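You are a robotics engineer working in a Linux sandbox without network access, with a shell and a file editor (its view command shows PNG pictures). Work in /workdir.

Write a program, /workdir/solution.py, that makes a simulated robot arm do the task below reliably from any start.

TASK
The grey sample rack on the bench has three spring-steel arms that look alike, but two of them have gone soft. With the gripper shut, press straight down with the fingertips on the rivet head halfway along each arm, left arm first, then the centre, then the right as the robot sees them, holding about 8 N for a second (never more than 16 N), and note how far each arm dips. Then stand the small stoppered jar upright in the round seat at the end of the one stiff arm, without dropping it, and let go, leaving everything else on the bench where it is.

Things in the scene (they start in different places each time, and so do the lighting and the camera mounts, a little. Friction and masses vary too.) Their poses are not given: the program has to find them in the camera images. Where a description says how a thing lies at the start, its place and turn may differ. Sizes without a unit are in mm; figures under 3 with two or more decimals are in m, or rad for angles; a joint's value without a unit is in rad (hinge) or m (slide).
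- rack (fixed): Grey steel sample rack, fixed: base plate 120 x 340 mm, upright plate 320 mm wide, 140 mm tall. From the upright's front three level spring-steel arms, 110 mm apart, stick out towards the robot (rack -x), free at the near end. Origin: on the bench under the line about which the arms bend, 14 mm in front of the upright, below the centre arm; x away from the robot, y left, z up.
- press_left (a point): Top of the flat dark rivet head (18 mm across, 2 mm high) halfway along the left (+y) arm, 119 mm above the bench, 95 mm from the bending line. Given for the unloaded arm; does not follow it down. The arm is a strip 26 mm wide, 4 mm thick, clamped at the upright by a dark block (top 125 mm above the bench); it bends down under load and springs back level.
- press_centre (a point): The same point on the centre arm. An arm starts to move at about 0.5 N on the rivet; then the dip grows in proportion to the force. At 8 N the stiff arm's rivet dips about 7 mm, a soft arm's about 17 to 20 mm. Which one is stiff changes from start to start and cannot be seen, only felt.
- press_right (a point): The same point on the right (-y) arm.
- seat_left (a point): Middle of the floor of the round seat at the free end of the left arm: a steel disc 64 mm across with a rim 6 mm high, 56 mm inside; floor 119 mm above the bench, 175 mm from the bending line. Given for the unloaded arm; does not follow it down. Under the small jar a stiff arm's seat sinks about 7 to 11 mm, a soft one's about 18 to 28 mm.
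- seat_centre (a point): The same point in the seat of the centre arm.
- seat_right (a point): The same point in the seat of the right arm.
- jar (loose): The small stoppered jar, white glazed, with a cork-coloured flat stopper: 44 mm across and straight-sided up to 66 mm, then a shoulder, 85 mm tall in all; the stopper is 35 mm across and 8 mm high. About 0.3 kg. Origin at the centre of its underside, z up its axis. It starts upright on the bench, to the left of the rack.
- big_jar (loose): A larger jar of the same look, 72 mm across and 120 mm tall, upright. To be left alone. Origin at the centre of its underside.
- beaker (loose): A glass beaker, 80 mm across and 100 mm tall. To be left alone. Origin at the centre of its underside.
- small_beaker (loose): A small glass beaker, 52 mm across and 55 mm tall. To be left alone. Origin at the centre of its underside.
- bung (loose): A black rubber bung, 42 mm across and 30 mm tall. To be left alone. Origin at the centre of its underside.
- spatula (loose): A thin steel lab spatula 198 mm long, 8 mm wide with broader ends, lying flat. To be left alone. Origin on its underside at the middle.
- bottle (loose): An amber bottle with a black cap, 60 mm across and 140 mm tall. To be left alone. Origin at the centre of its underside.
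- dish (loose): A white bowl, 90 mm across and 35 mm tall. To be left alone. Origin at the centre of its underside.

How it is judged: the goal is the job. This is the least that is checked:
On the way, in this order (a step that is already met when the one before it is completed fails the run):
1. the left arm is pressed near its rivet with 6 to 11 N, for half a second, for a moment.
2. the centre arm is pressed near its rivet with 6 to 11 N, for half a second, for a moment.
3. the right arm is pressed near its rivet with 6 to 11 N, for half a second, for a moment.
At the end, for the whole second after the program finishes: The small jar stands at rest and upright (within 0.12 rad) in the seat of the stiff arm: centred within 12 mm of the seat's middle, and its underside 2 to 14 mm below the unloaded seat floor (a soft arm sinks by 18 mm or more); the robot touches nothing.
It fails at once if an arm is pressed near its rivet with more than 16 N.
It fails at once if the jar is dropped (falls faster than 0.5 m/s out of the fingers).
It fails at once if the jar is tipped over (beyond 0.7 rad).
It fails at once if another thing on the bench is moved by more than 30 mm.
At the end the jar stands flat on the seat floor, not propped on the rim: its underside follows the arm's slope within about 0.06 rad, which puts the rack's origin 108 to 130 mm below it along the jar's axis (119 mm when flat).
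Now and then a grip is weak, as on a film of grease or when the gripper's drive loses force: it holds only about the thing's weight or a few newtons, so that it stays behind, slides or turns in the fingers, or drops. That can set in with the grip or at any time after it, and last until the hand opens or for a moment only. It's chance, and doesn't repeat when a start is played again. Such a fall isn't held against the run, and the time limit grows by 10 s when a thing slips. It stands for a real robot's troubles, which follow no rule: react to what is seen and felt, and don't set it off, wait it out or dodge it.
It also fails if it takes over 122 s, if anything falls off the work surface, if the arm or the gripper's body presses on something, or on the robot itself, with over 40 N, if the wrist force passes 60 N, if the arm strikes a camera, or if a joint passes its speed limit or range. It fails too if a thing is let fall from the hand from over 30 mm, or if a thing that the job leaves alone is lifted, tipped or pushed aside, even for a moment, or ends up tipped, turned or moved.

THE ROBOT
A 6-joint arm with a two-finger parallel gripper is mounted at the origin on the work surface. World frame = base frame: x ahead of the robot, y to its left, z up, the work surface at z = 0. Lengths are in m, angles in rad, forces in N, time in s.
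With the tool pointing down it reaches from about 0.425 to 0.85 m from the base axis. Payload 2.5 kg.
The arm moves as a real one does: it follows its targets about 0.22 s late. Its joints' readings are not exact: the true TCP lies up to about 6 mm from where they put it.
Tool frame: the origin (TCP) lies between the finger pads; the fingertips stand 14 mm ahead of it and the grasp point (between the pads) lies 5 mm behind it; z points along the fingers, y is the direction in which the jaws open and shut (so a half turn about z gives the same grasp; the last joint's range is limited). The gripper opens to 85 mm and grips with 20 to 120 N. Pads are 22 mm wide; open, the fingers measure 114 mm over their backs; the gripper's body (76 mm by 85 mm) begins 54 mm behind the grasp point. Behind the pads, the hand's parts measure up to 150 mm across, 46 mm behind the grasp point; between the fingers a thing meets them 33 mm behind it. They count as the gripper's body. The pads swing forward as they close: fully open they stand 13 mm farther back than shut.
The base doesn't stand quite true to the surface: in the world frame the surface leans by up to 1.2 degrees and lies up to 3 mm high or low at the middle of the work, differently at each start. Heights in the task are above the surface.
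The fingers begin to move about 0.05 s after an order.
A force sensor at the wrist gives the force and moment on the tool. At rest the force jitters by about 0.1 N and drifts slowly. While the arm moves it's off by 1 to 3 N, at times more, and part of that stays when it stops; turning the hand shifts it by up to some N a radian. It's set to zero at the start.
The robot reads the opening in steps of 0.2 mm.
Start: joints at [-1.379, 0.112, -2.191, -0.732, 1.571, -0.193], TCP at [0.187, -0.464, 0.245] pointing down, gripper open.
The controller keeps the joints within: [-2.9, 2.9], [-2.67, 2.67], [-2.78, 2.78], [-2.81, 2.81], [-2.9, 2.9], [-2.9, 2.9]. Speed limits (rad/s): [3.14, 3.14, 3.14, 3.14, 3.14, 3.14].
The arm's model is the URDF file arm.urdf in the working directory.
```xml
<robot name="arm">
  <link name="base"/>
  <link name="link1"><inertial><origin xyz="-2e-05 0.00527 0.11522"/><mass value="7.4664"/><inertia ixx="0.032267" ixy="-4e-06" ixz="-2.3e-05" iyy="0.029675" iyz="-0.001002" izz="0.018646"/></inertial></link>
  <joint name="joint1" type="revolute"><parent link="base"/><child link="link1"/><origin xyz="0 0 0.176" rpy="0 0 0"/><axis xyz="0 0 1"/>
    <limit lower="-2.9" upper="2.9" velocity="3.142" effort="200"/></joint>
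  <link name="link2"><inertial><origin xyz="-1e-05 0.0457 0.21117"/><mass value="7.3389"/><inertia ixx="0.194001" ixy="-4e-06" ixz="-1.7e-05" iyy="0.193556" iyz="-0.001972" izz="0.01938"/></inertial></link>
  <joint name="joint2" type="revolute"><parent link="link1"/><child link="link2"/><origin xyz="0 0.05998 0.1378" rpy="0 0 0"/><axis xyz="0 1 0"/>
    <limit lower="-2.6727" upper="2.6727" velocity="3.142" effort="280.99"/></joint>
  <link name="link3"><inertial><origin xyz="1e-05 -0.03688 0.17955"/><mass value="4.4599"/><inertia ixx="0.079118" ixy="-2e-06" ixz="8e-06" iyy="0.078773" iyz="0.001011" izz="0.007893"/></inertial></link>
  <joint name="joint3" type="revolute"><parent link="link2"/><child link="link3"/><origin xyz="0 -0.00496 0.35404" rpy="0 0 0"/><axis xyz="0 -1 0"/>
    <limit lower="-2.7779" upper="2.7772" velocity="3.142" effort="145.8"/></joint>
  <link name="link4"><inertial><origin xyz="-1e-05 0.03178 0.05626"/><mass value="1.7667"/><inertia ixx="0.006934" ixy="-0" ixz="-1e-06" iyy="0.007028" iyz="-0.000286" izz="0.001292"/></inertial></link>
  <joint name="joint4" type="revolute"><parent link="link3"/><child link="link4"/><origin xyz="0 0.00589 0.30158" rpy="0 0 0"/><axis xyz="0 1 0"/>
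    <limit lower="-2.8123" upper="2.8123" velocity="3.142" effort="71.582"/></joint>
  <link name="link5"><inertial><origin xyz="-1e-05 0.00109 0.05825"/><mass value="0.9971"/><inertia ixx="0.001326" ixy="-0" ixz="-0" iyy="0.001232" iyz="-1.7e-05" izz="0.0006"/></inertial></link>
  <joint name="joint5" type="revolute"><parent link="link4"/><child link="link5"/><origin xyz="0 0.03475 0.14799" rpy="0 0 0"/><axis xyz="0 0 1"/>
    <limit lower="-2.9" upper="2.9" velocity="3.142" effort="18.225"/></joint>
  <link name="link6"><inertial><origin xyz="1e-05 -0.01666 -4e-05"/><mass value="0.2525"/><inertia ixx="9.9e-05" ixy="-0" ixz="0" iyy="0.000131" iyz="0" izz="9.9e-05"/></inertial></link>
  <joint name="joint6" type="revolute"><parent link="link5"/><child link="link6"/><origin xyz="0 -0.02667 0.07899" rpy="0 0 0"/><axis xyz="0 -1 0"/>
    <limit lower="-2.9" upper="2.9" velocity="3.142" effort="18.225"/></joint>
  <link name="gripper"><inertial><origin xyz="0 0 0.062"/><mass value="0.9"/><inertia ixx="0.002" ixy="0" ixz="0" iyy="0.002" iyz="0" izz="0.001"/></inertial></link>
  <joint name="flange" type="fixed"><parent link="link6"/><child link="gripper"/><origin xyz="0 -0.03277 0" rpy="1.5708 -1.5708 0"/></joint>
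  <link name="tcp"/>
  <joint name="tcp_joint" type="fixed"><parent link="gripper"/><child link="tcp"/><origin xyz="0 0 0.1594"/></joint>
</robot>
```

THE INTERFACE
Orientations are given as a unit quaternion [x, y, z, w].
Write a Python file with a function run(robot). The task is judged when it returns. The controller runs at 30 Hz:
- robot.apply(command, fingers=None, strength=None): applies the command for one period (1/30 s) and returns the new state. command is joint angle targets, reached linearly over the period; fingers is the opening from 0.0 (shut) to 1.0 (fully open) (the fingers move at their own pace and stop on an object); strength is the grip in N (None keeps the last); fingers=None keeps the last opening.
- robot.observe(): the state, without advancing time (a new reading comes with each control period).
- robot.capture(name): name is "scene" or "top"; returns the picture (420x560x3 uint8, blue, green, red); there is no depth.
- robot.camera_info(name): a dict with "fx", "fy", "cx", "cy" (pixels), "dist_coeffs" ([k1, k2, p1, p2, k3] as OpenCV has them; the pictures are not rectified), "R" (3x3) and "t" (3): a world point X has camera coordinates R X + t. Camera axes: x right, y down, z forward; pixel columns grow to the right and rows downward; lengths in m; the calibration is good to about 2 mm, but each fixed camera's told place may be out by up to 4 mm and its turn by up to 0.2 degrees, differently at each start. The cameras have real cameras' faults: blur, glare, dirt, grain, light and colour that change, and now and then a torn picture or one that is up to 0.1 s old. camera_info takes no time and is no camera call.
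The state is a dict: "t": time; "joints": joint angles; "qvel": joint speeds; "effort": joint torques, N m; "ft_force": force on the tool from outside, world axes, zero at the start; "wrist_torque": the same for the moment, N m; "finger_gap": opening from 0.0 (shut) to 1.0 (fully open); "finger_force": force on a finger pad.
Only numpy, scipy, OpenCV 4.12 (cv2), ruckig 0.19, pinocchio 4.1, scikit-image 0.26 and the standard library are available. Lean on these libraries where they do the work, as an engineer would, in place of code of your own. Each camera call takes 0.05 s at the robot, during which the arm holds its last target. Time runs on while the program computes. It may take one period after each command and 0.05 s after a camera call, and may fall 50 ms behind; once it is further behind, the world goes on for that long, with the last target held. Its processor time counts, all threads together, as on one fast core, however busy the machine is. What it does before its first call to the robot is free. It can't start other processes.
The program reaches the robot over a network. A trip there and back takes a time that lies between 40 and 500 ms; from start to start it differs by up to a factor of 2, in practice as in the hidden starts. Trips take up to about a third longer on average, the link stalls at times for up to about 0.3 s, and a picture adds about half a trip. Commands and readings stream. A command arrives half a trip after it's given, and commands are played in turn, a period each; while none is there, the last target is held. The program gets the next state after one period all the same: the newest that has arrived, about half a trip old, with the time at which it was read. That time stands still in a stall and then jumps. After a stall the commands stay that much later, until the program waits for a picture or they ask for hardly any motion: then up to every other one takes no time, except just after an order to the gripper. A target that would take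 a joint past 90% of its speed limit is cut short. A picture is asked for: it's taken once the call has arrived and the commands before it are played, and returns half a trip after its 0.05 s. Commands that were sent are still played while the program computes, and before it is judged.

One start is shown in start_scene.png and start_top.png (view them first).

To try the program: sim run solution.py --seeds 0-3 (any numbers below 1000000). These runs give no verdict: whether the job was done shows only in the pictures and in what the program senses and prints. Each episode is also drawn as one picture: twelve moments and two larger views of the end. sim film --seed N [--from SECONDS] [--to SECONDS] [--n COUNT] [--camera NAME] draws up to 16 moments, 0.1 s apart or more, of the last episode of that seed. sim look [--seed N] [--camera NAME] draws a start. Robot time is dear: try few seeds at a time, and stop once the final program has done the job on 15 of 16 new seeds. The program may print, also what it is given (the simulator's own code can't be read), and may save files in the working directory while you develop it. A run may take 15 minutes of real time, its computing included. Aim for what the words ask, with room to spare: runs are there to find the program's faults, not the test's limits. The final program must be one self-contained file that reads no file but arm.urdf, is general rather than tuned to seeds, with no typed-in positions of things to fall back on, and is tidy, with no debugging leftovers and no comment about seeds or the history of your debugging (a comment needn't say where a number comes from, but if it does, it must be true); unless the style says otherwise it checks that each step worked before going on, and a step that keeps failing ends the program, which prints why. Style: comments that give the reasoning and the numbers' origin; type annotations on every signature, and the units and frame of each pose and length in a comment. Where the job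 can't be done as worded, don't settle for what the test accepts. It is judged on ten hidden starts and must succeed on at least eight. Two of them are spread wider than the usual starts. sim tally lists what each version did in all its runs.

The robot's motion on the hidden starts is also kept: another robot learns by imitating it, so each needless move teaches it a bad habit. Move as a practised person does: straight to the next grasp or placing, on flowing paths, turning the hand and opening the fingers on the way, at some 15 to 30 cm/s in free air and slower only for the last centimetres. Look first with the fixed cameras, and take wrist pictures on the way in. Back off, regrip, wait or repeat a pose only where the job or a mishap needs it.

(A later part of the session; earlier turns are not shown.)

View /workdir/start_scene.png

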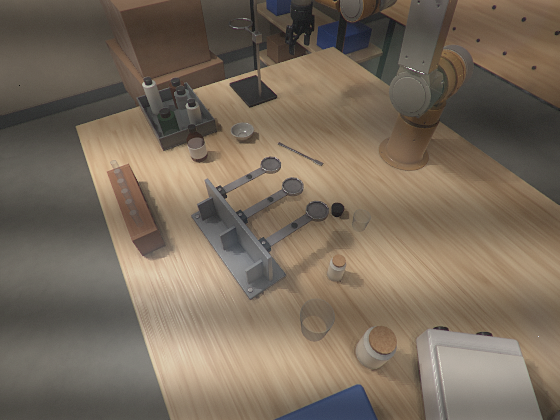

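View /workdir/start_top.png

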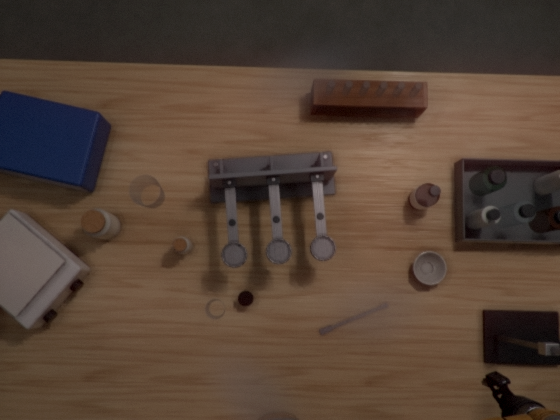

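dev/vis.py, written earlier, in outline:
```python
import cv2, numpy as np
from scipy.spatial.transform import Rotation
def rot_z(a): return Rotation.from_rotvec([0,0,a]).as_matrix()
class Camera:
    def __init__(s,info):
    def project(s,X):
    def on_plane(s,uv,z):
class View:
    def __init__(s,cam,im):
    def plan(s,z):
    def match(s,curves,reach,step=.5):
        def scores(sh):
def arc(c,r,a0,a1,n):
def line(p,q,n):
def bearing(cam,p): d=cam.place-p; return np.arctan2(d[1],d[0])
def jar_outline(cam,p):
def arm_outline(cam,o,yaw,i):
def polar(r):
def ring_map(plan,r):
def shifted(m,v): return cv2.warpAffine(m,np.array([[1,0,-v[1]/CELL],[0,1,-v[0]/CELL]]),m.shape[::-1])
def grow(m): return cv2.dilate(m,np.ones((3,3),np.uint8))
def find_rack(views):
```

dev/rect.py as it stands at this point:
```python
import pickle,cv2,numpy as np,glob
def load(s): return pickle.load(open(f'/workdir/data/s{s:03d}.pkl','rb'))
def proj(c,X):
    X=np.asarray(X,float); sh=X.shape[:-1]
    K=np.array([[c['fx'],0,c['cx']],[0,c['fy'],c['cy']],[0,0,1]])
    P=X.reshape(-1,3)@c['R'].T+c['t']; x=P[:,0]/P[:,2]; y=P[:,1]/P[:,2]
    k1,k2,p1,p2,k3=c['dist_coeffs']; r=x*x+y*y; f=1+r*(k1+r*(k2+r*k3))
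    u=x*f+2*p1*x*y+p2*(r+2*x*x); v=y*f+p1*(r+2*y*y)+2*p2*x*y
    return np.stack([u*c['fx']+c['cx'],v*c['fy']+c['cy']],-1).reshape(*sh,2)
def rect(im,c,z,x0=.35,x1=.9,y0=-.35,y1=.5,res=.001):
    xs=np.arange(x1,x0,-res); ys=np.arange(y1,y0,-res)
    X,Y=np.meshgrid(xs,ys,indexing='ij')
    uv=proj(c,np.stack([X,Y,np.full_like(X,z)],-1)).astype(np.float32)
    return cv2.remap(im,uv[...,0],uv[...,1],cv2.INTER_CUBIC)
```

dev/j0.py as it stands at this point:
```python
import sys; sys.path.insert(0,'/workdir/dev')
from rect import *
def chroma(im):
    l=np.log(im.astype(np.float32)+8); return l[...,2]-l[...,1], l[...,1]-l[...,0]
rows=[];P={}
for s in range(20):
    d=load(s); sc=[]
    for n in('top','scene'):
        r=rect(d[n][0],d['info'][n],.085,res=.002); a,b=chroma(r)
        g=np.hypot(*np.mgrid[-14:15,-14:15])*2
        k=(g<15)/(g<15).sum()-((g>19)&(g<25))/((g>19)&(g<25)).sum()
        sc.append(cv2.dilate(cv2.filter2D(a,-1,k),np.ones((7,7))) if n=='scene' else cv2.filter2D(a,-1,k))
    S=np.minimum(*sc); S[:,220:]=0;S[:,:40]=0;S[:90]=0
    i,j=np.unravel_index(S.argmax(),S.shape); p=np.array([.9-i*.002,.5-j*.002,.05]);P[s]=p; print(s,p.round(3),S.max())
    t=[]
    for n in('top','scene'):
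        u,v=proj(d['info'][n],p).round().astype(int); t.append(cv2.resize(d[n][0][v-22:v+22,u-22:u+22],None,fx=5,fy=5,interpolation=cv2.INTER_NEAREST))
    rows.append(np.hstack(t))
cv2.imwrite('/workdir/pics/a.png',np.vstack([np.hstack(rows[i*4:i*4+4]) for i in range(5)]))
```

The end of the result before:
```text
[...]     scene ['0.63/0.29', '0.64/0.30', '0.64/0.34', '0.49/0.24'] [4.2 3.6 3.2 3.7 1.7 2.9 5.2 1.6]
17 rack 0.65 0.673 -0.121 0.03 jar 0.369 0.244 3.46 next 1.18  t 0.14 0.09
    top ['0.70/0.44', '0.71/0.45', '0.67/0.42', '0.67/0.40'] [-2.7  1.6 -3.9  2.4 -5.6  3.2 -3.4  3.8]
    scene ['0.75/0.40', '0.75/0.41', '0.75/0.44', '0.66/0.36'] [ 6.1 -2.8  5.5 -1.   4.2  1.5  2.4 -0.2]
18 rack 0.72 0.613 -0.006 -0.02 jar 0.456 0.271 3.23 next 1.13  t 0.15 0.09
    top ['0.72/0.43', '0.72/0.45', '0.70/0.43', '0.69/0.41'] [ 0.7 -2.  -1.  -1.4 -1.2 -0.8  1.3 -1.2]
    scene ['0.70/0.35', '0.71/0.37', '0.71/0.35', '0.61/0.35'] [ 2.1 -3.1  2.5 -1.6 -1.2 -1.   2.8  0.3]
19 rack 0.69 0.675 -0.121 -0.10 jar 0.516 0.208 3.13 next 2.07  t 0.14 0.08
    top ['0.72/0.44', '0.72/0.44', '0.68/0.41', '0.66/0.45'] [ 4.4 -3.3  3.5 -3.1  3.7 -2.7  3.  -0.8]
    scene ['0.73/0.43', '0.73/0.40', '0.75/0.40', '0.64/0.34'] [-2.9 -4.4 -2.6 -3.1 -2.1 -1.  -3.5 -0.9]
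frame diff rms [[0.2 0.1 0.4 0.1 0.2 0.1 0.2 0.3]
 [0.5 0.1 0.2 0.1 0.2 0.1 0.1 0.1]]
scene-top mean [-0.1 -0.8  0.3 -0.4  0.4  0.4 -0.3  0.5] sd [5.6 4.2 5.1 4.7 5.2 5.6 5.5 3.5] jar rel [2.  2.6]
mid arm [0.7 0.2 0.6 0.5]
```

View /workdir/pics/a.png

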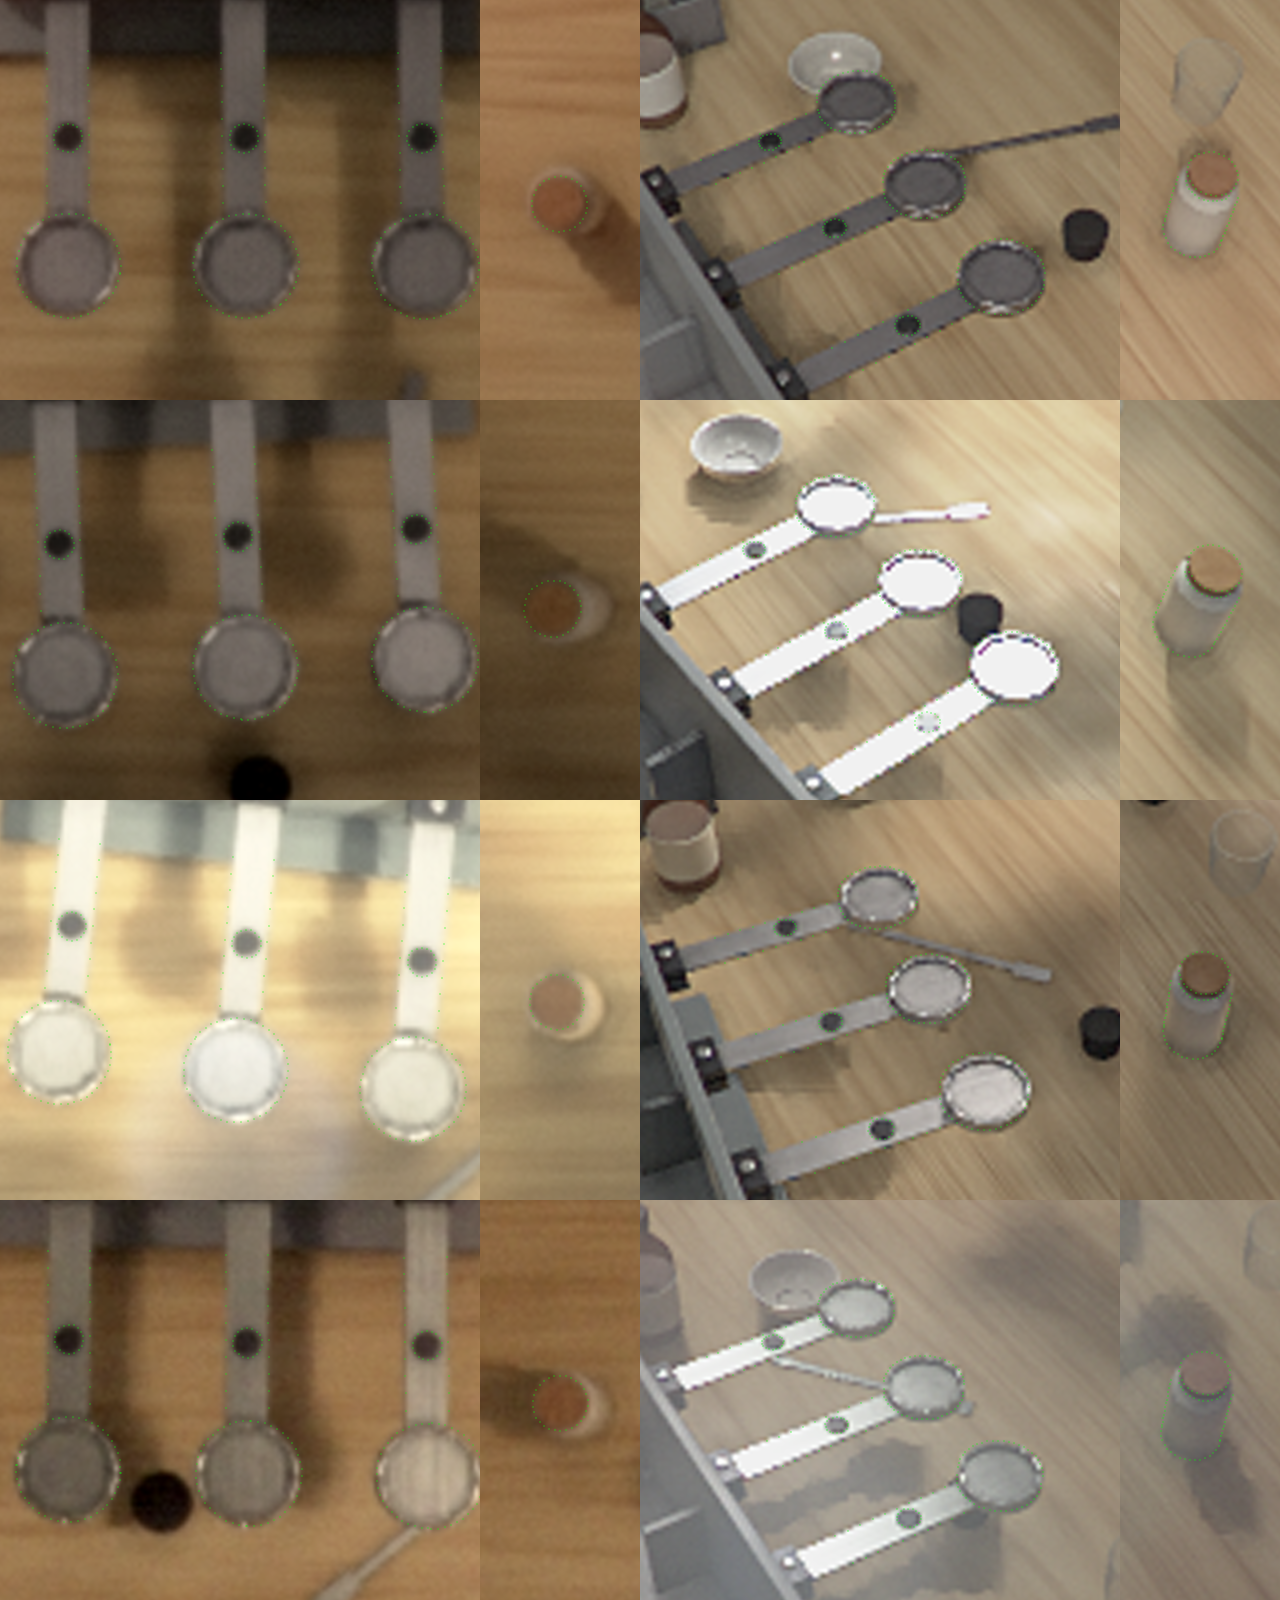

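```bash
cd /workdir; cat > dev/rec.py <<'E'
import pickle,time
class Rec:
    def __init__(s,r): s.r=r; s.log=[]; s.pics=[]; s.info={n:r.camera_info(n) for n in('top','scene')}; s.notes={}
    def apply(s,c,fingers=None,strength=None):
        st=s.r.apply(c,fingers=fingers,strength=strength); s.log.append((list(c),fingers,dict(st))); return st
    def observe(s): return s.r.observe()
    def camera_info(s,n): return s.r.camera_info(n)
    def capture(s,n):
        im=s.r.capture(n); s.pics.append((n,len(s.log),dict(s.r.observe()),im)); return im
    def save(s):
        f=f'/workdir/data/r{time.time_ns()}.pkl'; pickle.dump(dict(log=s.log,pics=s.pics,info=s.info,notes=s.notes),open(f,'wb')); print('saved',f)
E
cat > dev/exp1.py <<'E'
import sys; sys.path.insert(0,'/workdir/dev')
from vis import *; from rec import Rec
import pinocchio as pin
M=pin.buildModelFromUrdf('arm.urdf');Dt=M.createData();F=M.getFrameId('tcp')
def fk(q): pin.framesForwardKinematics(M,Dt,np.array(q)); T=Dt.oMf[F]; return T.translation.copy(),T.rotation.copy()
def ik(p,R,q):
    q=q.copy()
    for i in range(5):
        a,b=fk(q); q+=np.linalg.solve(pin.computeFrameJacobian(M,Dt,q,F,pin.LOCAL_WORLD_ALIGNED),np.r_[p-a,pin.log3(R@b.T)])
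    return q
def down(yaw): return rot_z(yaw)@np.array([[0,-1,0],[-1,0,0],[0,0,-1.]])
def run(robot):
    r=Rec(robot)
    try: go(r)
    finally: r.save()
def go(r):
    V=[View(Camera(r.camera_info(n)),r.capture(n)) for n in('top','scene')]
    sc,o,yaw,m=find_rack(V); J=jar_candidates(V); i,j=np.unravel_index(J.argmax(),J.shape); p=np.array([GX[i],GY[j],0]); R=rot_z(yaw)
    v=V[0]; pts=[]
    for k in range(4):
        ref=o+R@[-.095,ARM_Y[k],.119] if k<3 else p+.085*UP
        sh,e,b=v.match(arm_outline(v.cam,o,yaw,k) if k<3 else jar_outline(v.cam,p),5); pts.append(v.cam.on_plane(v.cam.project(ref)+sh,ref[2]))
    print(pts); r.notes['pts']=pts; r.notes['yaw']=yaw
    class S: q=np.array(r.observe()['joints']); st=None
    print(S.q)
    S.p,S.R=fk(S.q)
    def send(p,R,**k): S.p,S.R=p,R; S.q=ik(p,R,S.q); S.st=r.apply(S.q,**k)
    def move(p,R,T,**k):
        p0,R0=S.p,S.R; n=int(T*30)
        for i in range(1,n+1):
            u=i/n; u=u**3*(10-15*u+6*u*u); send(p0+u*(p-p0),pin.exp3(u*pin.log3(R@R0.T))@R0,**k)
    def wait(T,**k):
        for i in range(int(T*30)): send(S.p,S.R,**k)
    Rd=down(yaw); move(np.array([.42,-.22,.24]),down(-.2),1.8,fingers=0); move(pts[0]+.07*UP,Rd,2.2)
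    ks=[];zs=[]
    for k in range(3):
        move(pts[k]+.034*UP,Rd,1.); wait(1.2); f0=np.mean([l[2]['ft_force'][2] for l in r.log[-8:]]); n=0; rec=[]
        for i in range(300):
            z=fk(S.st['joints'])[0][2]; f=S.st['ft_force'][2]-f0; rec.append((z,f))
            if i==0: sag=S.p[2]-z
            goal=z+sag-(8-f)/1200; send(S.p+UP*np.clip((goal-S.p[2])*.3,-.02/30,.02/30),Rd)
            n+=f>7.3
            if n>20: break
        a=np.array(rec); a=a[a[:,1]>2]; c=np.polyfit(a[:,0],a[:,1],1); ks.append(-c[0]); zs.append((.5-c[1])/c[0]); print(k,ks[-1],zs[-1],sag)
        r.capture('scene'); r.capture('top'); move(pts[k]+.045*UP,Rd,.8)
    k=int(np.argmax(ks)); dz=zs[0]-.133+sag
    jp=pts[3]*[1,1,0]+dz*UP
    move(jp+.19*UP,Rd,1.5,fingers=.85); move(jp+.055*UP,Rd,1.5); wait(.8); r.capture('scene'); wait(1.3,fingers=0,strength=60); r.capture('scene')
    move(jp+.205*UP,Rd,1.3); wait(1); r.capture('scene')
    seat=pts[k]+R@[-.08,0,0]+(zs[k]-.133+sag)*UP
    move(seat+.085*UP,Rd,1.5); wait(.8); r.capture('scene'); r.capture('top'); move(seat+.07*UP,Rd,.6); wait(1); r.capture('scene')
    f0=np.mean([l[2]['ft_force'][2] for l in r.log[-8:]])
    for i in range(200):
        send(S.p-UP*.006/30,Rd)
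        if S.st['ft_force'][2]-f0>2.3: break
    wait(1); r.capture('scene'); wait(1,fingers=.8); move(S.p+.08*UP,Rd,1); move(np.array([.45,-.25,.27]),Rd,1.5); wait(.5); r.capture('scene'); r.capture('top')
E
sim run dev/exp1.py --seeds 3; ls pics
```

```text
seed 3: ran (73.8 s, 0.28 s of it while the program computed)
  peaks (forces smoothed over 0.04 s; joint_speed as a share of its limit): {'wrist_N': 8.69, 'joint_speed': 0.42}
  printed:
    [array([0.60591057, 0.01430577, 0.119     ]), array([ 0.60820694, -0.09504361,  0.119     ]), array([ 0.61039761, -0.20525419,  0.119     ]), array([0.43278792, 0.22385413, 0.085     ])]
    [-1.37936154  0.11645714 -2.19100706 -0.72717877  1.57087049 -0.19248813]
    0 399.834665532368 0.13149223447449768 -3.8499833120569926e-05
    1 432.095832496521 0.13230911716713153 8.634924629935536e-06
    2 1020.7934136294921 0.13115548480725162 -9.219588884556984e-06
    saved /workdir/data/r1799221879019562682.pkl
seed 3 drawn, picture: /workdir/pics/film_23_3.png
1 run
a.png
b.png
film_23_3.png
look_1.png
look_2.png
m_scene.png
m_top.png
```

```bash
cd /workdir; cat > dev/plot.py <<'E'
import sys,pickle,glob,numpy as np,cv2,pinocchio as pin
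M=pin.buildModelFromUrdf('/workdir/arm.urdf');Dt=M.createData();F=M.getFrameId('tcp')
def fk(q): pin.framesForwardKinematics(M,Dt,np.array(q)); T=Dt.oMf[F]; return T.translation.copy(),T.rotation.copy()
def panel(t,ys,name,W=1700,H=230,lim=None):
    im=np.full((H,W,3),255,np.uint8); lo,hi=lim or (min(y.min() for y in ys),max(y.max() for y in ys)); hi+=1e-9
    X=lambda a:50+(a-t[0])/(t[-1]-t[0])*(W-60); Y=lambda a:H-15-(a-lo)/(hi-lo)*(H-25)
    st=10**np.floor(np.log10((hi-lo)/2)); st*=1 if (hi-lo)/st<10 else 2
    for g in np.arange(np.ceil(lo/st)*st,hi,st): cv2.line(im,(50,int(Y(g))),(W,int(Y(g))),(220,)*3); cv2.putText(im,f'{g:.3g}',(0,int(Y(g))+4),0,.38,(0,0,0))
    for g in range(int(t[0])+1,int(t[-1])+1): cv2.line(im,(int(X(g)),0),(int(X(g)),H-12),(230,)*3); cv2.putText(im,str(g),(int(X(g))-5,H-2),0,.35,(0,0,0))
    for y,c in zip(ys,[(0,0,220),(0,160,0),(220,0,0),(0,0,0)]): cv2.polylines(im,[np.c_[X(t),Y(np.clip(y,lo,hi))].astype(np.int32)],False,c,1,cv2.LINE_AA)
    cv2.putText(im,name,(60,14),0,.5,(0,0,0)); return im
def plot(f,a=0,b=1e9,out='/workdir/pics/a.png'):
    d=pickle.load(open(f,'rb')); L=[l for l in d['log'] if a<=l[2]['t']<=b]; g=lambda k:np.array([l[2][k] for l in L]); t=g('t')
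    pc=np.array([fk(l[0])[0] for l in L]); pm=np.array([fk(q)[0] for q in g('joints')])
    cv2.imwrite(out,np.vstack([panel(t,list(pm.T[:2]),'xy'),panel(t,[pc[:,2],pm[:,2]],'z cmd/meas'),panel(t,list(g('ft_force').T),'F',H=380),panel(t,list(g('wrist_torque').T),'T'),panel(t,[g('finger_gap')*85,g('finger_force')],'gap,ff',H=150),panel(t,[np.r_[0,np.linalg.norm(np.diff(pc,axis=0),axis=1)*30]],'speed',H=130)]))
if __name__=='__main__': plot(sys.argv[1] if sys.argv[1]!='-' else sorted(glob.glob('/workdir/data/r*.pkl'))[-1],*map(float,sys.argv[2:]))
E
python dev/plot.py -; python - <<'E'
import pickle,glob,cv2,numpy as np
d=pickle.load(open(sorted(glob.glob('/workdir/data/r*.pkl'))[-1],'rb'))
T=[cv2.resize(im[100:280,220:400],None,fx=2.4,fy=2.4,interpolation=cv2.INTER_CUBIC) for n,i,s,im in d['pics'][2:]]
T+=[T[0]*0]*(-len(T)%4)
cv2.imwrite('/workdir/pics/b.png',np.vstack([np.hstack(T[i:i+4]) for i in range(0,len(T),4)]))
E
```

View /workdir/pics/film_23_3.png

View /workdir/pics/a.png

View /workdir/pics/b.png

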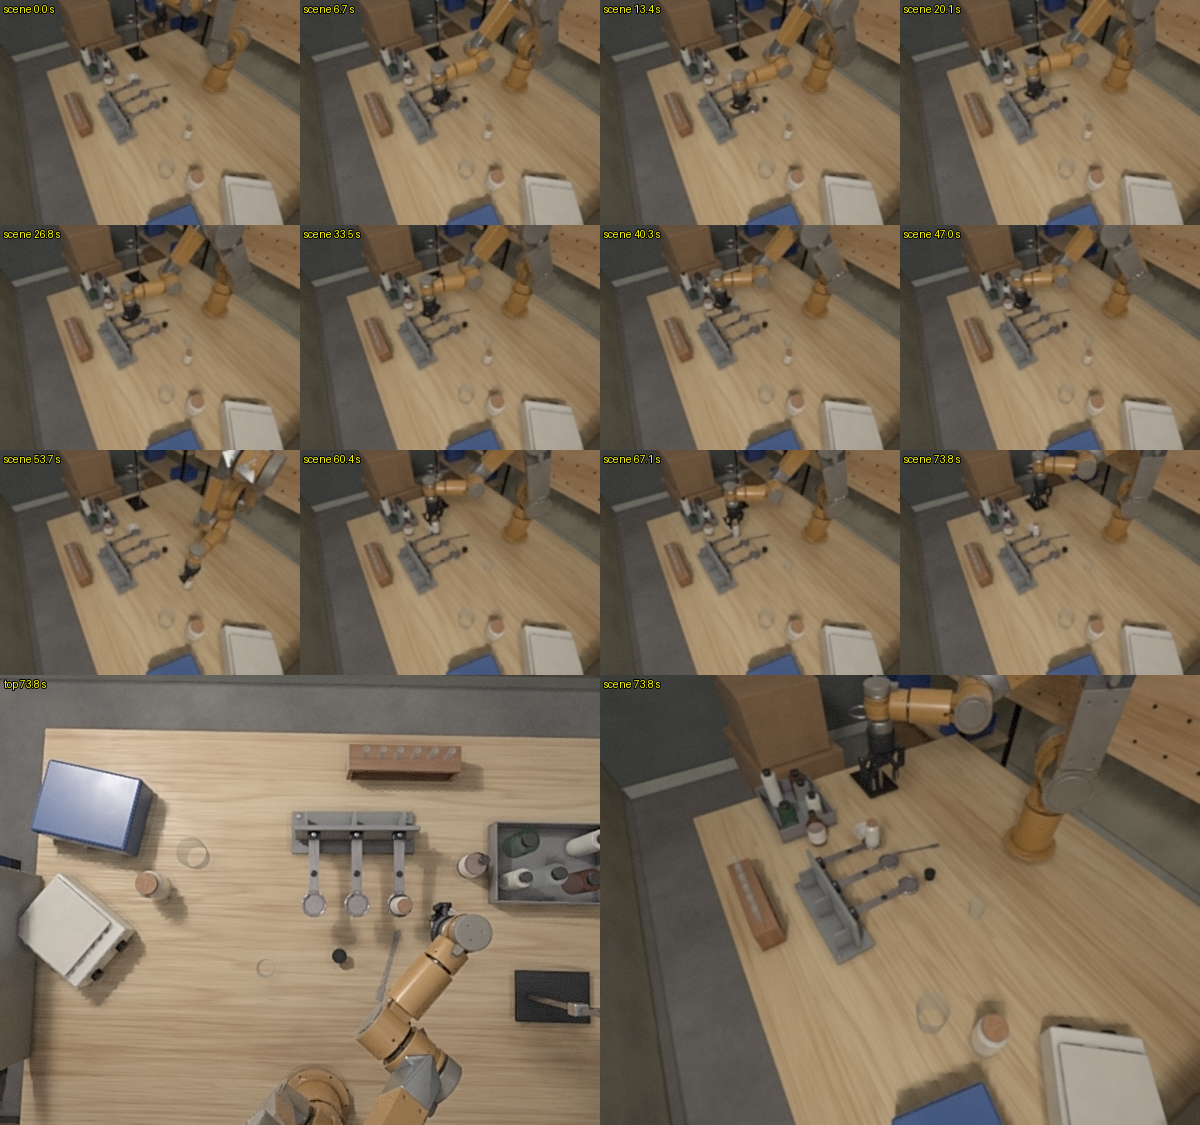

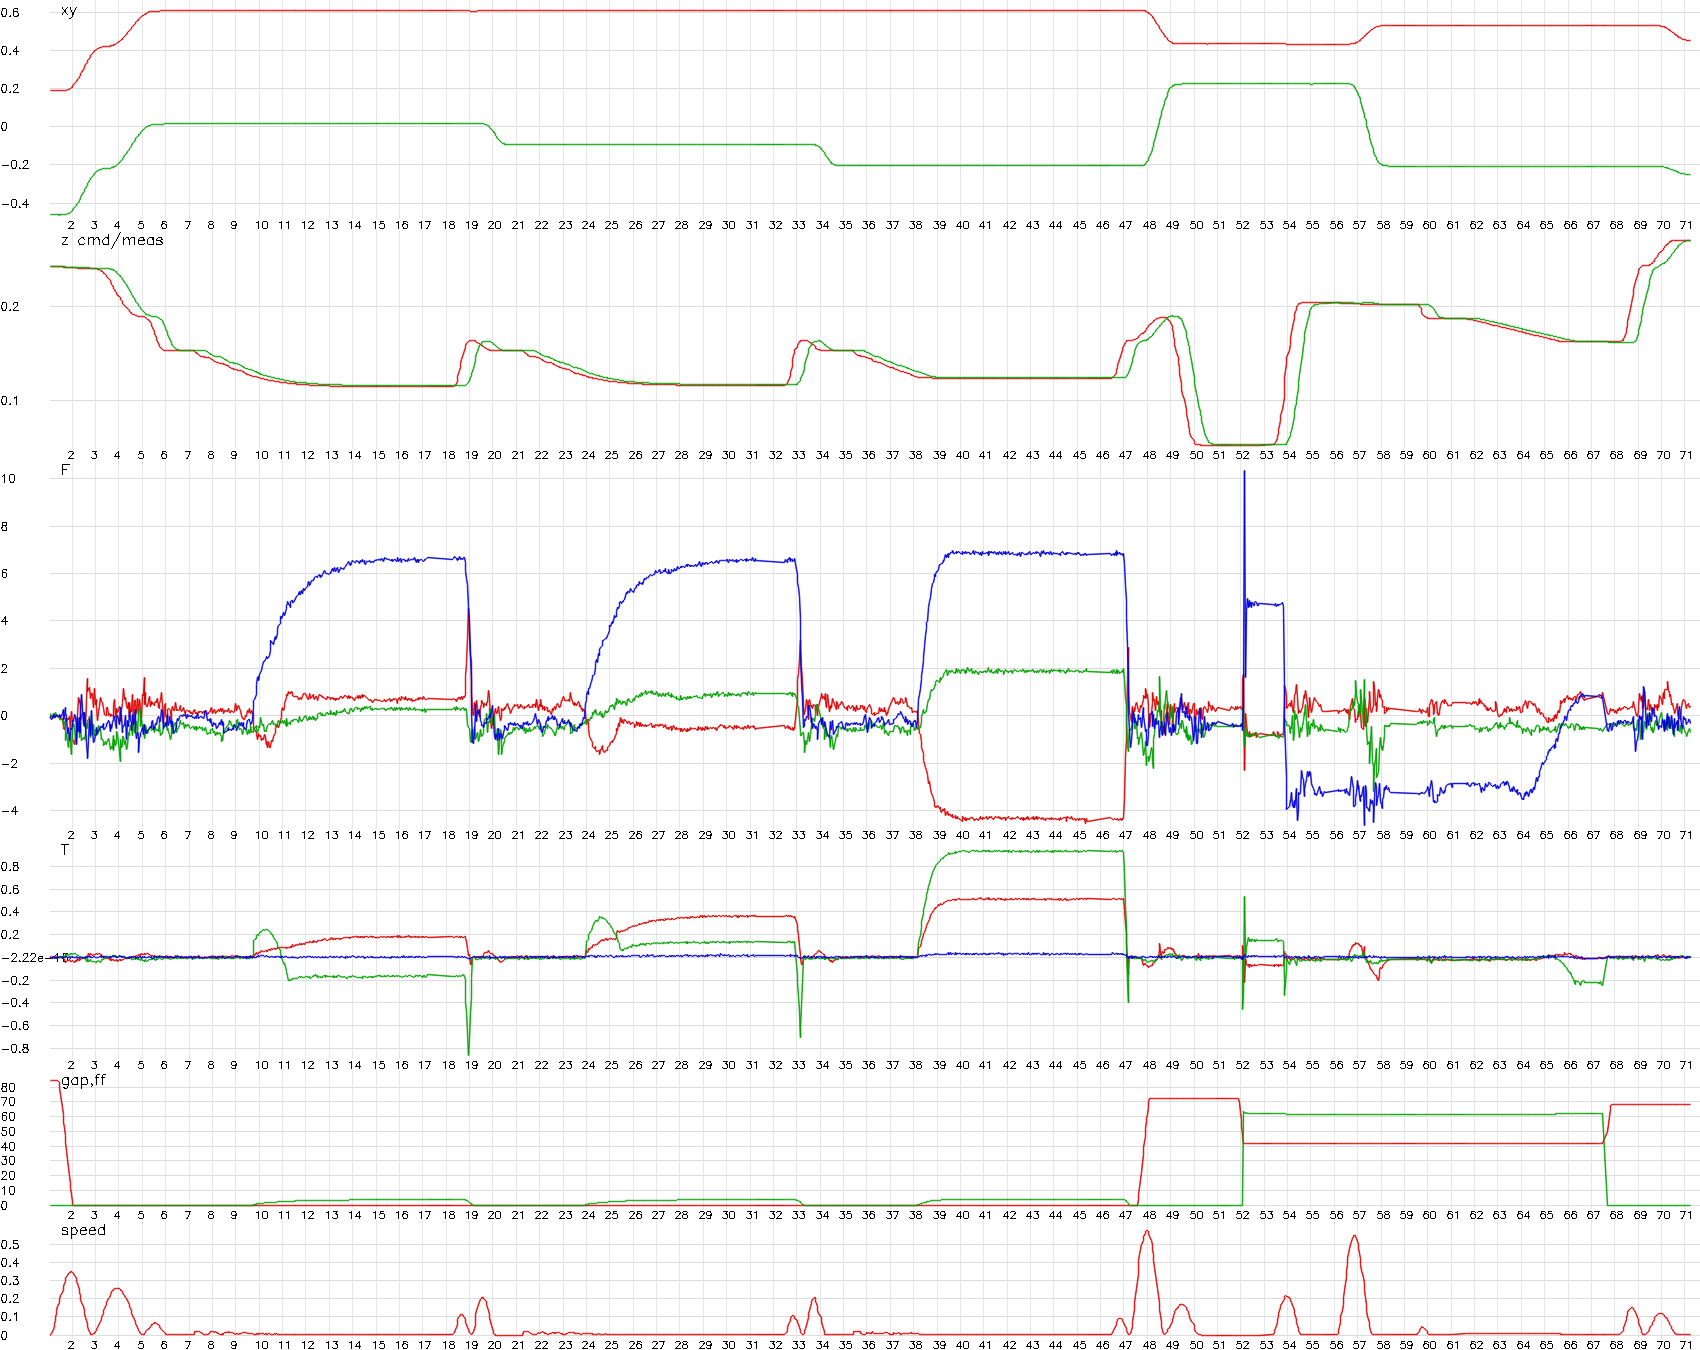

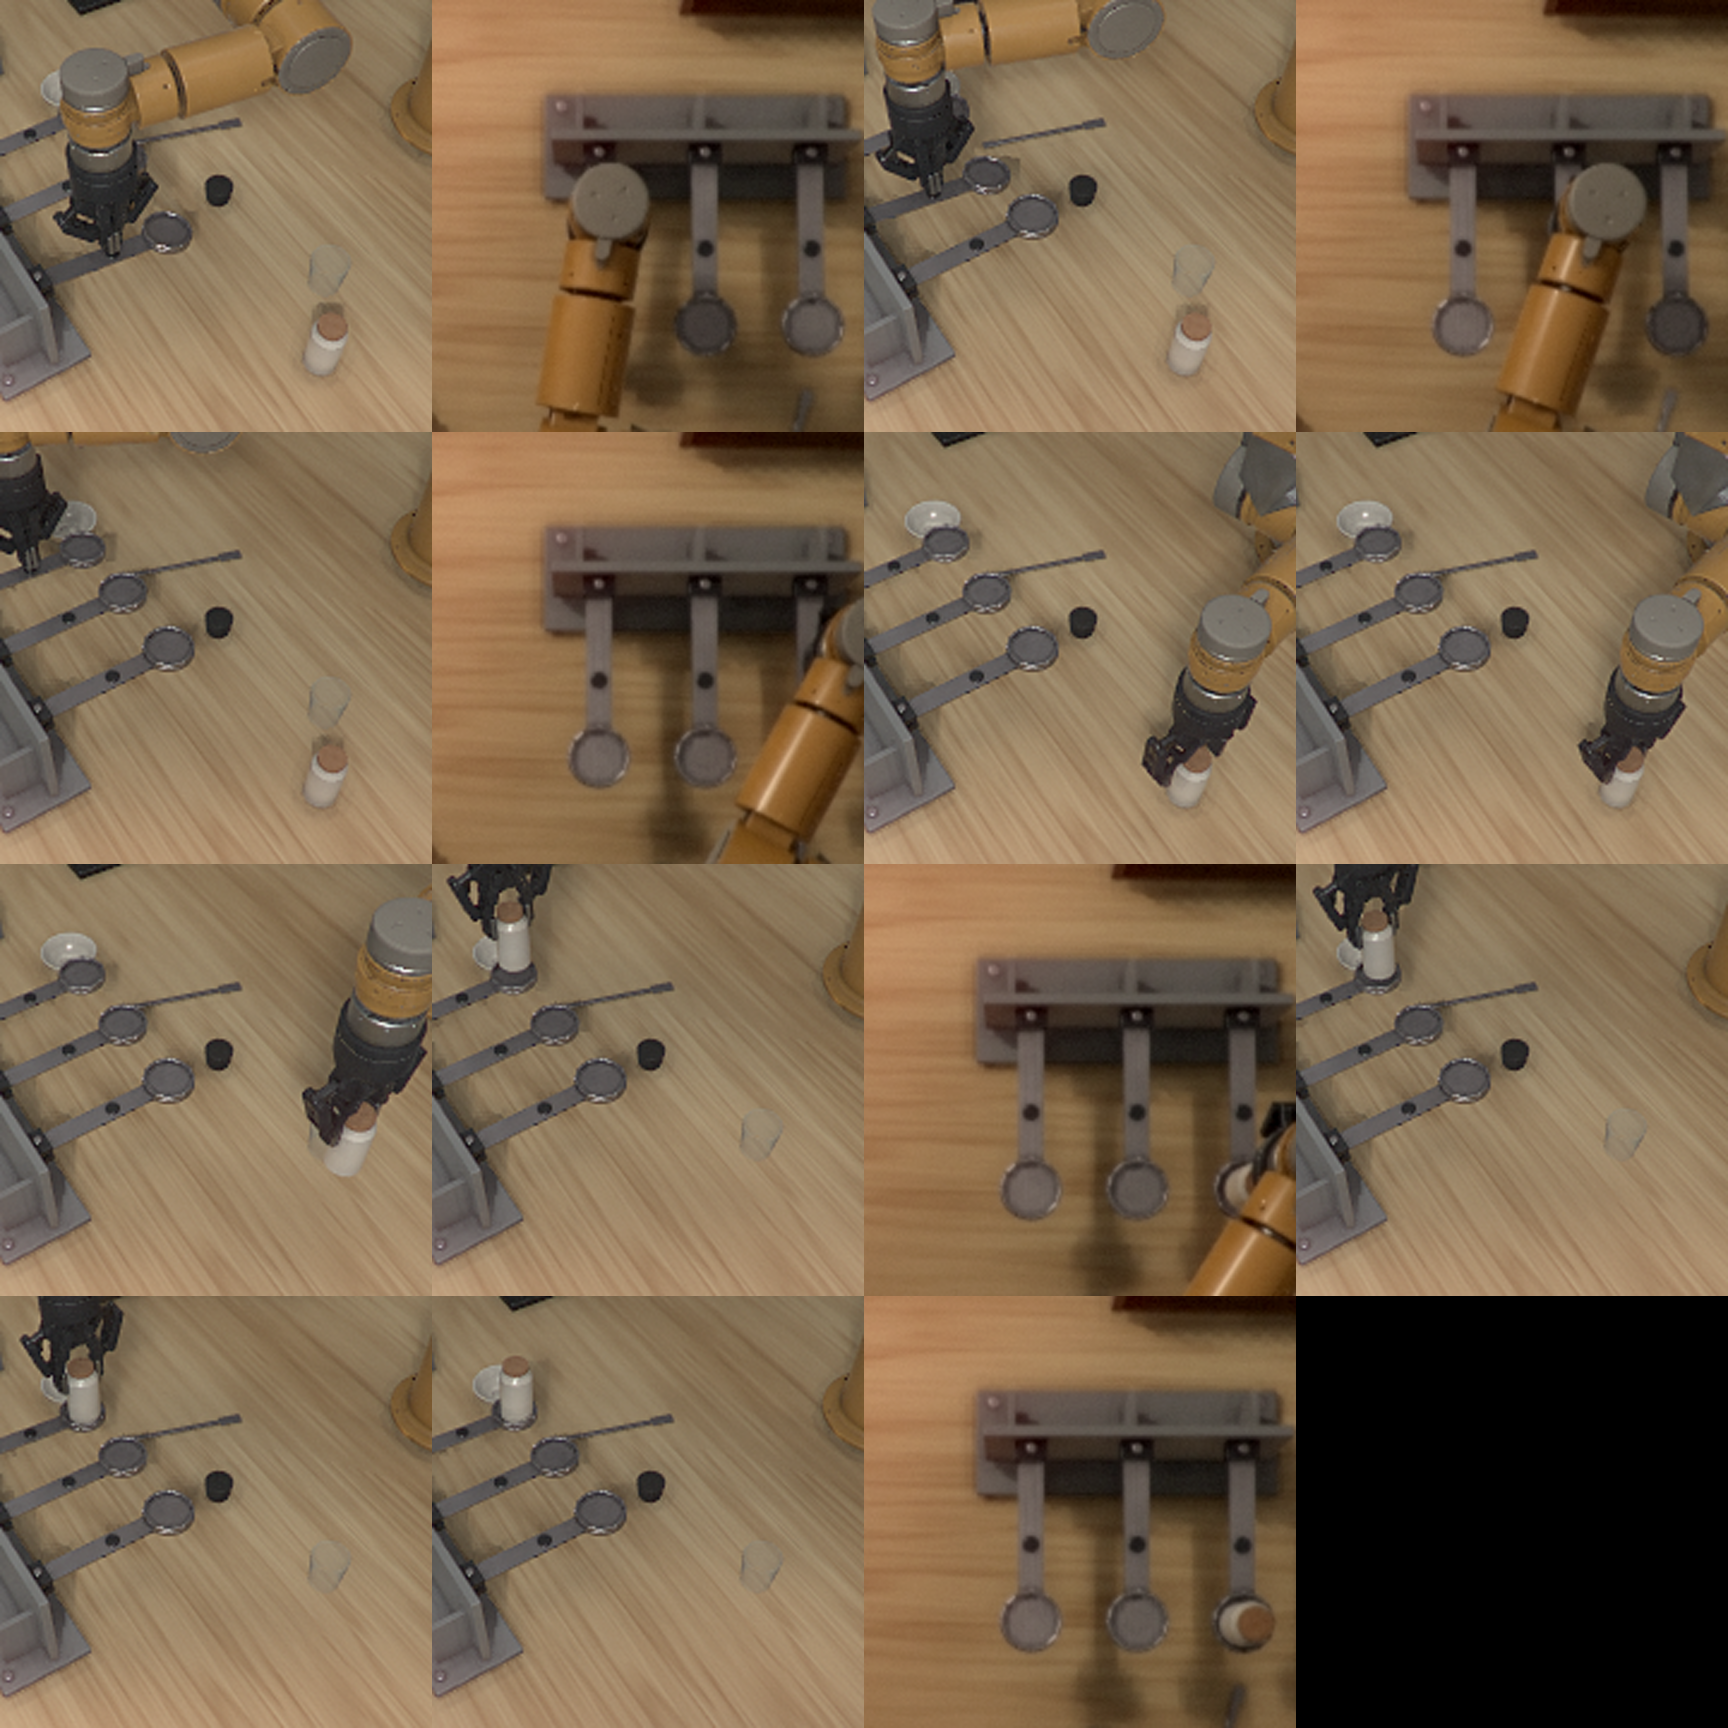

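```bash
cd /workdir; cat > dev/t2.py <<'E'
import sys,time,glob,pickle; sys.path.insert(0,'/workdir/dev')
from vis import *; from rect import load; from plot import fk
import vis
np.set_printoptions(precision=2,suppress=True,linewidth=200)
d=pickle.load(open(sorted(glob.glob('data/r*.pkl'))[-1],'rb'))
for t in(7,16,21,31,45,51.3,53,55.5,61,66.8):
    l=min(d['log'],key=lambda l:abs(l[2]['t']-t)); print(t,(fk(l[2]['joints'])[0]-fk(l[0])[0])*1e3,l[2]['ft_force'],l[2]['wrist_torque']*100,round(l[2]['finger_gap']*85,1),round(l[2]['finger_force'],1))
for s in range(20):
    d=load(s)
    for n in('top','scene'):
        a,b=[cv2.cvtColor(i,6).astype(np.float32) for i in d[n]]
        sh=np.array([cv2.phaseCorrelate(cv2.GaussianBlur(a,(0,0),1)[r:r+60].copy(),cv2.GaussianBlur(b,(0,0),1)[r:r+60].copy())[0] for r in range(0,420,60)])
        if abs(sh).max()>.5: print(s,n,sh.T)
def ring_map(plan,r,eps):
    gx=cv2.Scharr(plan,-1,0,1,scale=1/32); gy=cv2.Scharr(plan,-1,1,0,scale=1/32)
    ones=np.ones((1,3),np.float32); S=lambda a:cv2.transform(a,ones)
    e=S(gx*gx+gy*gy)+eps**2; c=S(gx*gx-gy*gy)/e; s_=S(2*gx*gy)/e
    d,a=polar(r); k=np.exp(-.5*((d-r)/(.7*CELL))**2); k/=k.sum()
    return cv2.filter2D(c,-1,k*np.cos(2*a))+cv2.filter2D(s_,-1,k*np.sin(2*a))
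T=[]
for s in range(20):
    d=load(s); V=[View(Camera(d['info'][n]),d[n][0]) for n in('top','scene')]
    J=jar_candidates(V); i,j=np.unravel_index(J.argmax(),J.shape); p=np.array([GX[i],GY[j],0]); im=d['top'][0].copy(); o=f'{s} jar {p[:2]}'
    for r,z,col in((.026,.055,(0,255,0)),(.04,.1,(255,0,0)),(.029,.12,(0,0,255))):
        m=cv2.GaussianBlur(sum(grow(ring_map(v.plan(z)[...,:],r-.001,.015)+.5*ring_map(v.plan(0),r-.001,.015)) for v in V)/2,(0,0),1)
        X,Y=np.meshgrid(GX,GY,indexing='ij'); dd=np.hypot(X-p[0],Y-p[1]); m[(dd>.3)|(dd<r+.02)|(Y<.05)]=0
        i,j=np.unravel_index(m.argmax(),m.shape); q=np.array([GX[i],GY[j],z]); b=m.max(); m[max(i-8,0):i+8,j-8:j+8]=0
        o+=f' | {q[:2]-p[:2]} {b:.2f} {m.max():.2f}'
        for u in V[0].cam.project(arc(q,r+.006,0,6.28,8)).reshape(-1,2): cv2.circle(im,tuple(u.astype(int)),0,col)
    print(o); T.append(im[130:370,20:380])
cv2.imwrite('pics/a.png',np.vstack([np.hstack(T[i*4:i*4+4]) for i in range(5)]))
E
python dev/t2.py
```

View /workdir/pics/a.png

```text
7 [ 0.05 -0.01  0.11] [ 0.22 -0.48  0.02] [ 0.75 -0.12 -0.2 ] 0.0 0.0
16 [0.98 0.06 1.18] [0.79 0.35 6.57] [ 19.11 -17.09  -0.41] 0.0 3.5
21 [0.04 0.29 0.04] [ 0.43 -0.49 -0.39] [ 0.51 -0.76  0.18] 0.0 0.0
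31 [0.76 0.   0.84] [-0.54  0.93  6.6 ] [36.94 14.24  1.17] -0.0 3.5
45 [ 0.35 -0.01  0.71] [-4.34  1.9   6.89] [51.41 93.68  2.74] -0.0 3.6
51.3 [0.14 0.05 0.09] [ 0.23 -0.47 -0.43] [ 1.61 -0.68  0.99] 72.3 0.0
53 [0.77 0.21 0.77] [-0.74 -0.93  4.75] [-6.4  14.97  1.26] 41.9 62.5
55.5 [-0.34 -0.06 -0.52] [ 0.17 -0.54 -3.4 ] [-1.6  -1.95  0.13] 41.9 61.7
61 [ 0.05 -0.03  0.14] [ 0.42 -0.42 -2.85] [-2.54 -1.97  0.53] 41.9 61.7
66.8 [0.1  0.02 0.11] [ 0.7  -0.48  0.84] [ -1.14 -21.68  -0.96] 41.9 62.1
4 top [[ 0.51  0.03 -0.04 -0.01 -0.01  0.02  0.01]
 [-0.03 -0.03 -0.01  0.    0.    0.01  0.02]]
0 jar [0.41 0.26] | [-0.05 -0.13] 0.57 0.53 | [0.16 0.2 ] 0.73 0.53 | [0.16 0.19] 0.75 0.37
1 jar [0.54 0.36] | [0.18 0.04] 0.64 0.42 | [0.18 0.04] 0.75 0.71 | [0.04 0.14] 0.89 0.52
2 jar [0.58 0.26] | [-0.23 -0.12] 0.69 0.61 | [0.15 0.08] 0.74 0.72 | [-0.02  0.21] 0.88 0.42
3 jar [0.44 0.23] | [-0.08 -0.09] 0.68 0.63 | [0.23 0.11] 0.79 0.75 | [0.14 0.22] 0.92 0.40
4 jar [0.6  0.19] | [0.11 0.17] 0.81 0.77 | [0.11 0.17] 0.90 0.86 | [0.02 0.23] 0.99 0.50
5 jar [0.5  0.24] | [-0.05 -0.11] 0.69 0.65 | [0.11 0.21] 0.72 0.70 | [-0.05 -0.11] 0.88 0.80
6 jar [0.5  0.37] | [0.21 0.02] 0.67 0.57 | [0.21 0.02] 0.82 0.63 | [-0.06 -0.16] 0.83 0.82
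7 jar [0.58 0.3 ] | [-0.23 -0.17] 0.79 0.63 | [0.12 0.05] 0.81 0.76 | [-0.01  0.18] 0.86 0.85
8 jar [0.41 0.33] | [-0.05 -0.17] 0.79 0.73 | [0.28 0.04] 0.93 0.82 | [ 0.04 -0.25] 0.93 0.92
9 jar [0.4 0.2] | [-0.04 -0.07] 0.56 0.45 | [ 0.2  -0.12] 0.34 0.31 | [-0.03 -0.08] 0.38 0.34
10 jar [0.47 0.21] | [-0.06 -0.09] 0.72 0.69 | [0.24 0.15] 0.81 0.77 | [0.13 0.27] 0.87 0.43
11 jar [0.48 0.2 ] | [-0.11 -0.11] 0.86 0.68 | [0.17 0.17] 0.94 0.77 | [ 0.06 -0.14] 1.00 0.92
12 jar [0.59 0.36] | [0.1  0.05] 0.75 0.62 | [0.1  0.05] 0.89 0.86 | [-0.02  0.16] 0.96 0.75
13 jar [0.55 0.28] | [-0.03 -0.2 ] 0.73 0.68 | [0.15 0.06] 0.78 0.66 | [-0.04 -0.2 ] 0.99 0.86
14 jar [0.44 0.22] | [ 0.06 -0.14] 0.70 0.52 | [0.15 0.23] 0.69 0.66 | [ 0.05 -0.15] 0.91 0.84
15 jar [0.41 0.42] | [ 0.25 -0.02] 0.75 0.58 | [ 0.25 -0.02] 0.91 0.79 | [0.17 0.05] 0.90 0.49
16 jar [0.49 0.2 ] | [-0.14 -0.09] 0.61 0.54 | [0.16 0.18] 0.79 0.66 | [0.09 0.27] 0.78 0.51
17 jar [0.37 0.24] | [-0.01 -0.11] 0.74 0.46 | [0.22 0.2 ] 0.78 0.29 | [0.22 0.2 ] 0.85 0.45
18 jar [0.46 0.27] | [-0.11 -0.19] 0.91 0.73 | [0.21 0.07] 0.96 0.84 | [0.11 0.16] 0.93 0.88
19 jar [0.52 0.21] | [0.18 0.19] 0.72 0.61 | [0.04 0.26] 0.79 0.77 | [0.04 0.26] 0.91 0.52
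```

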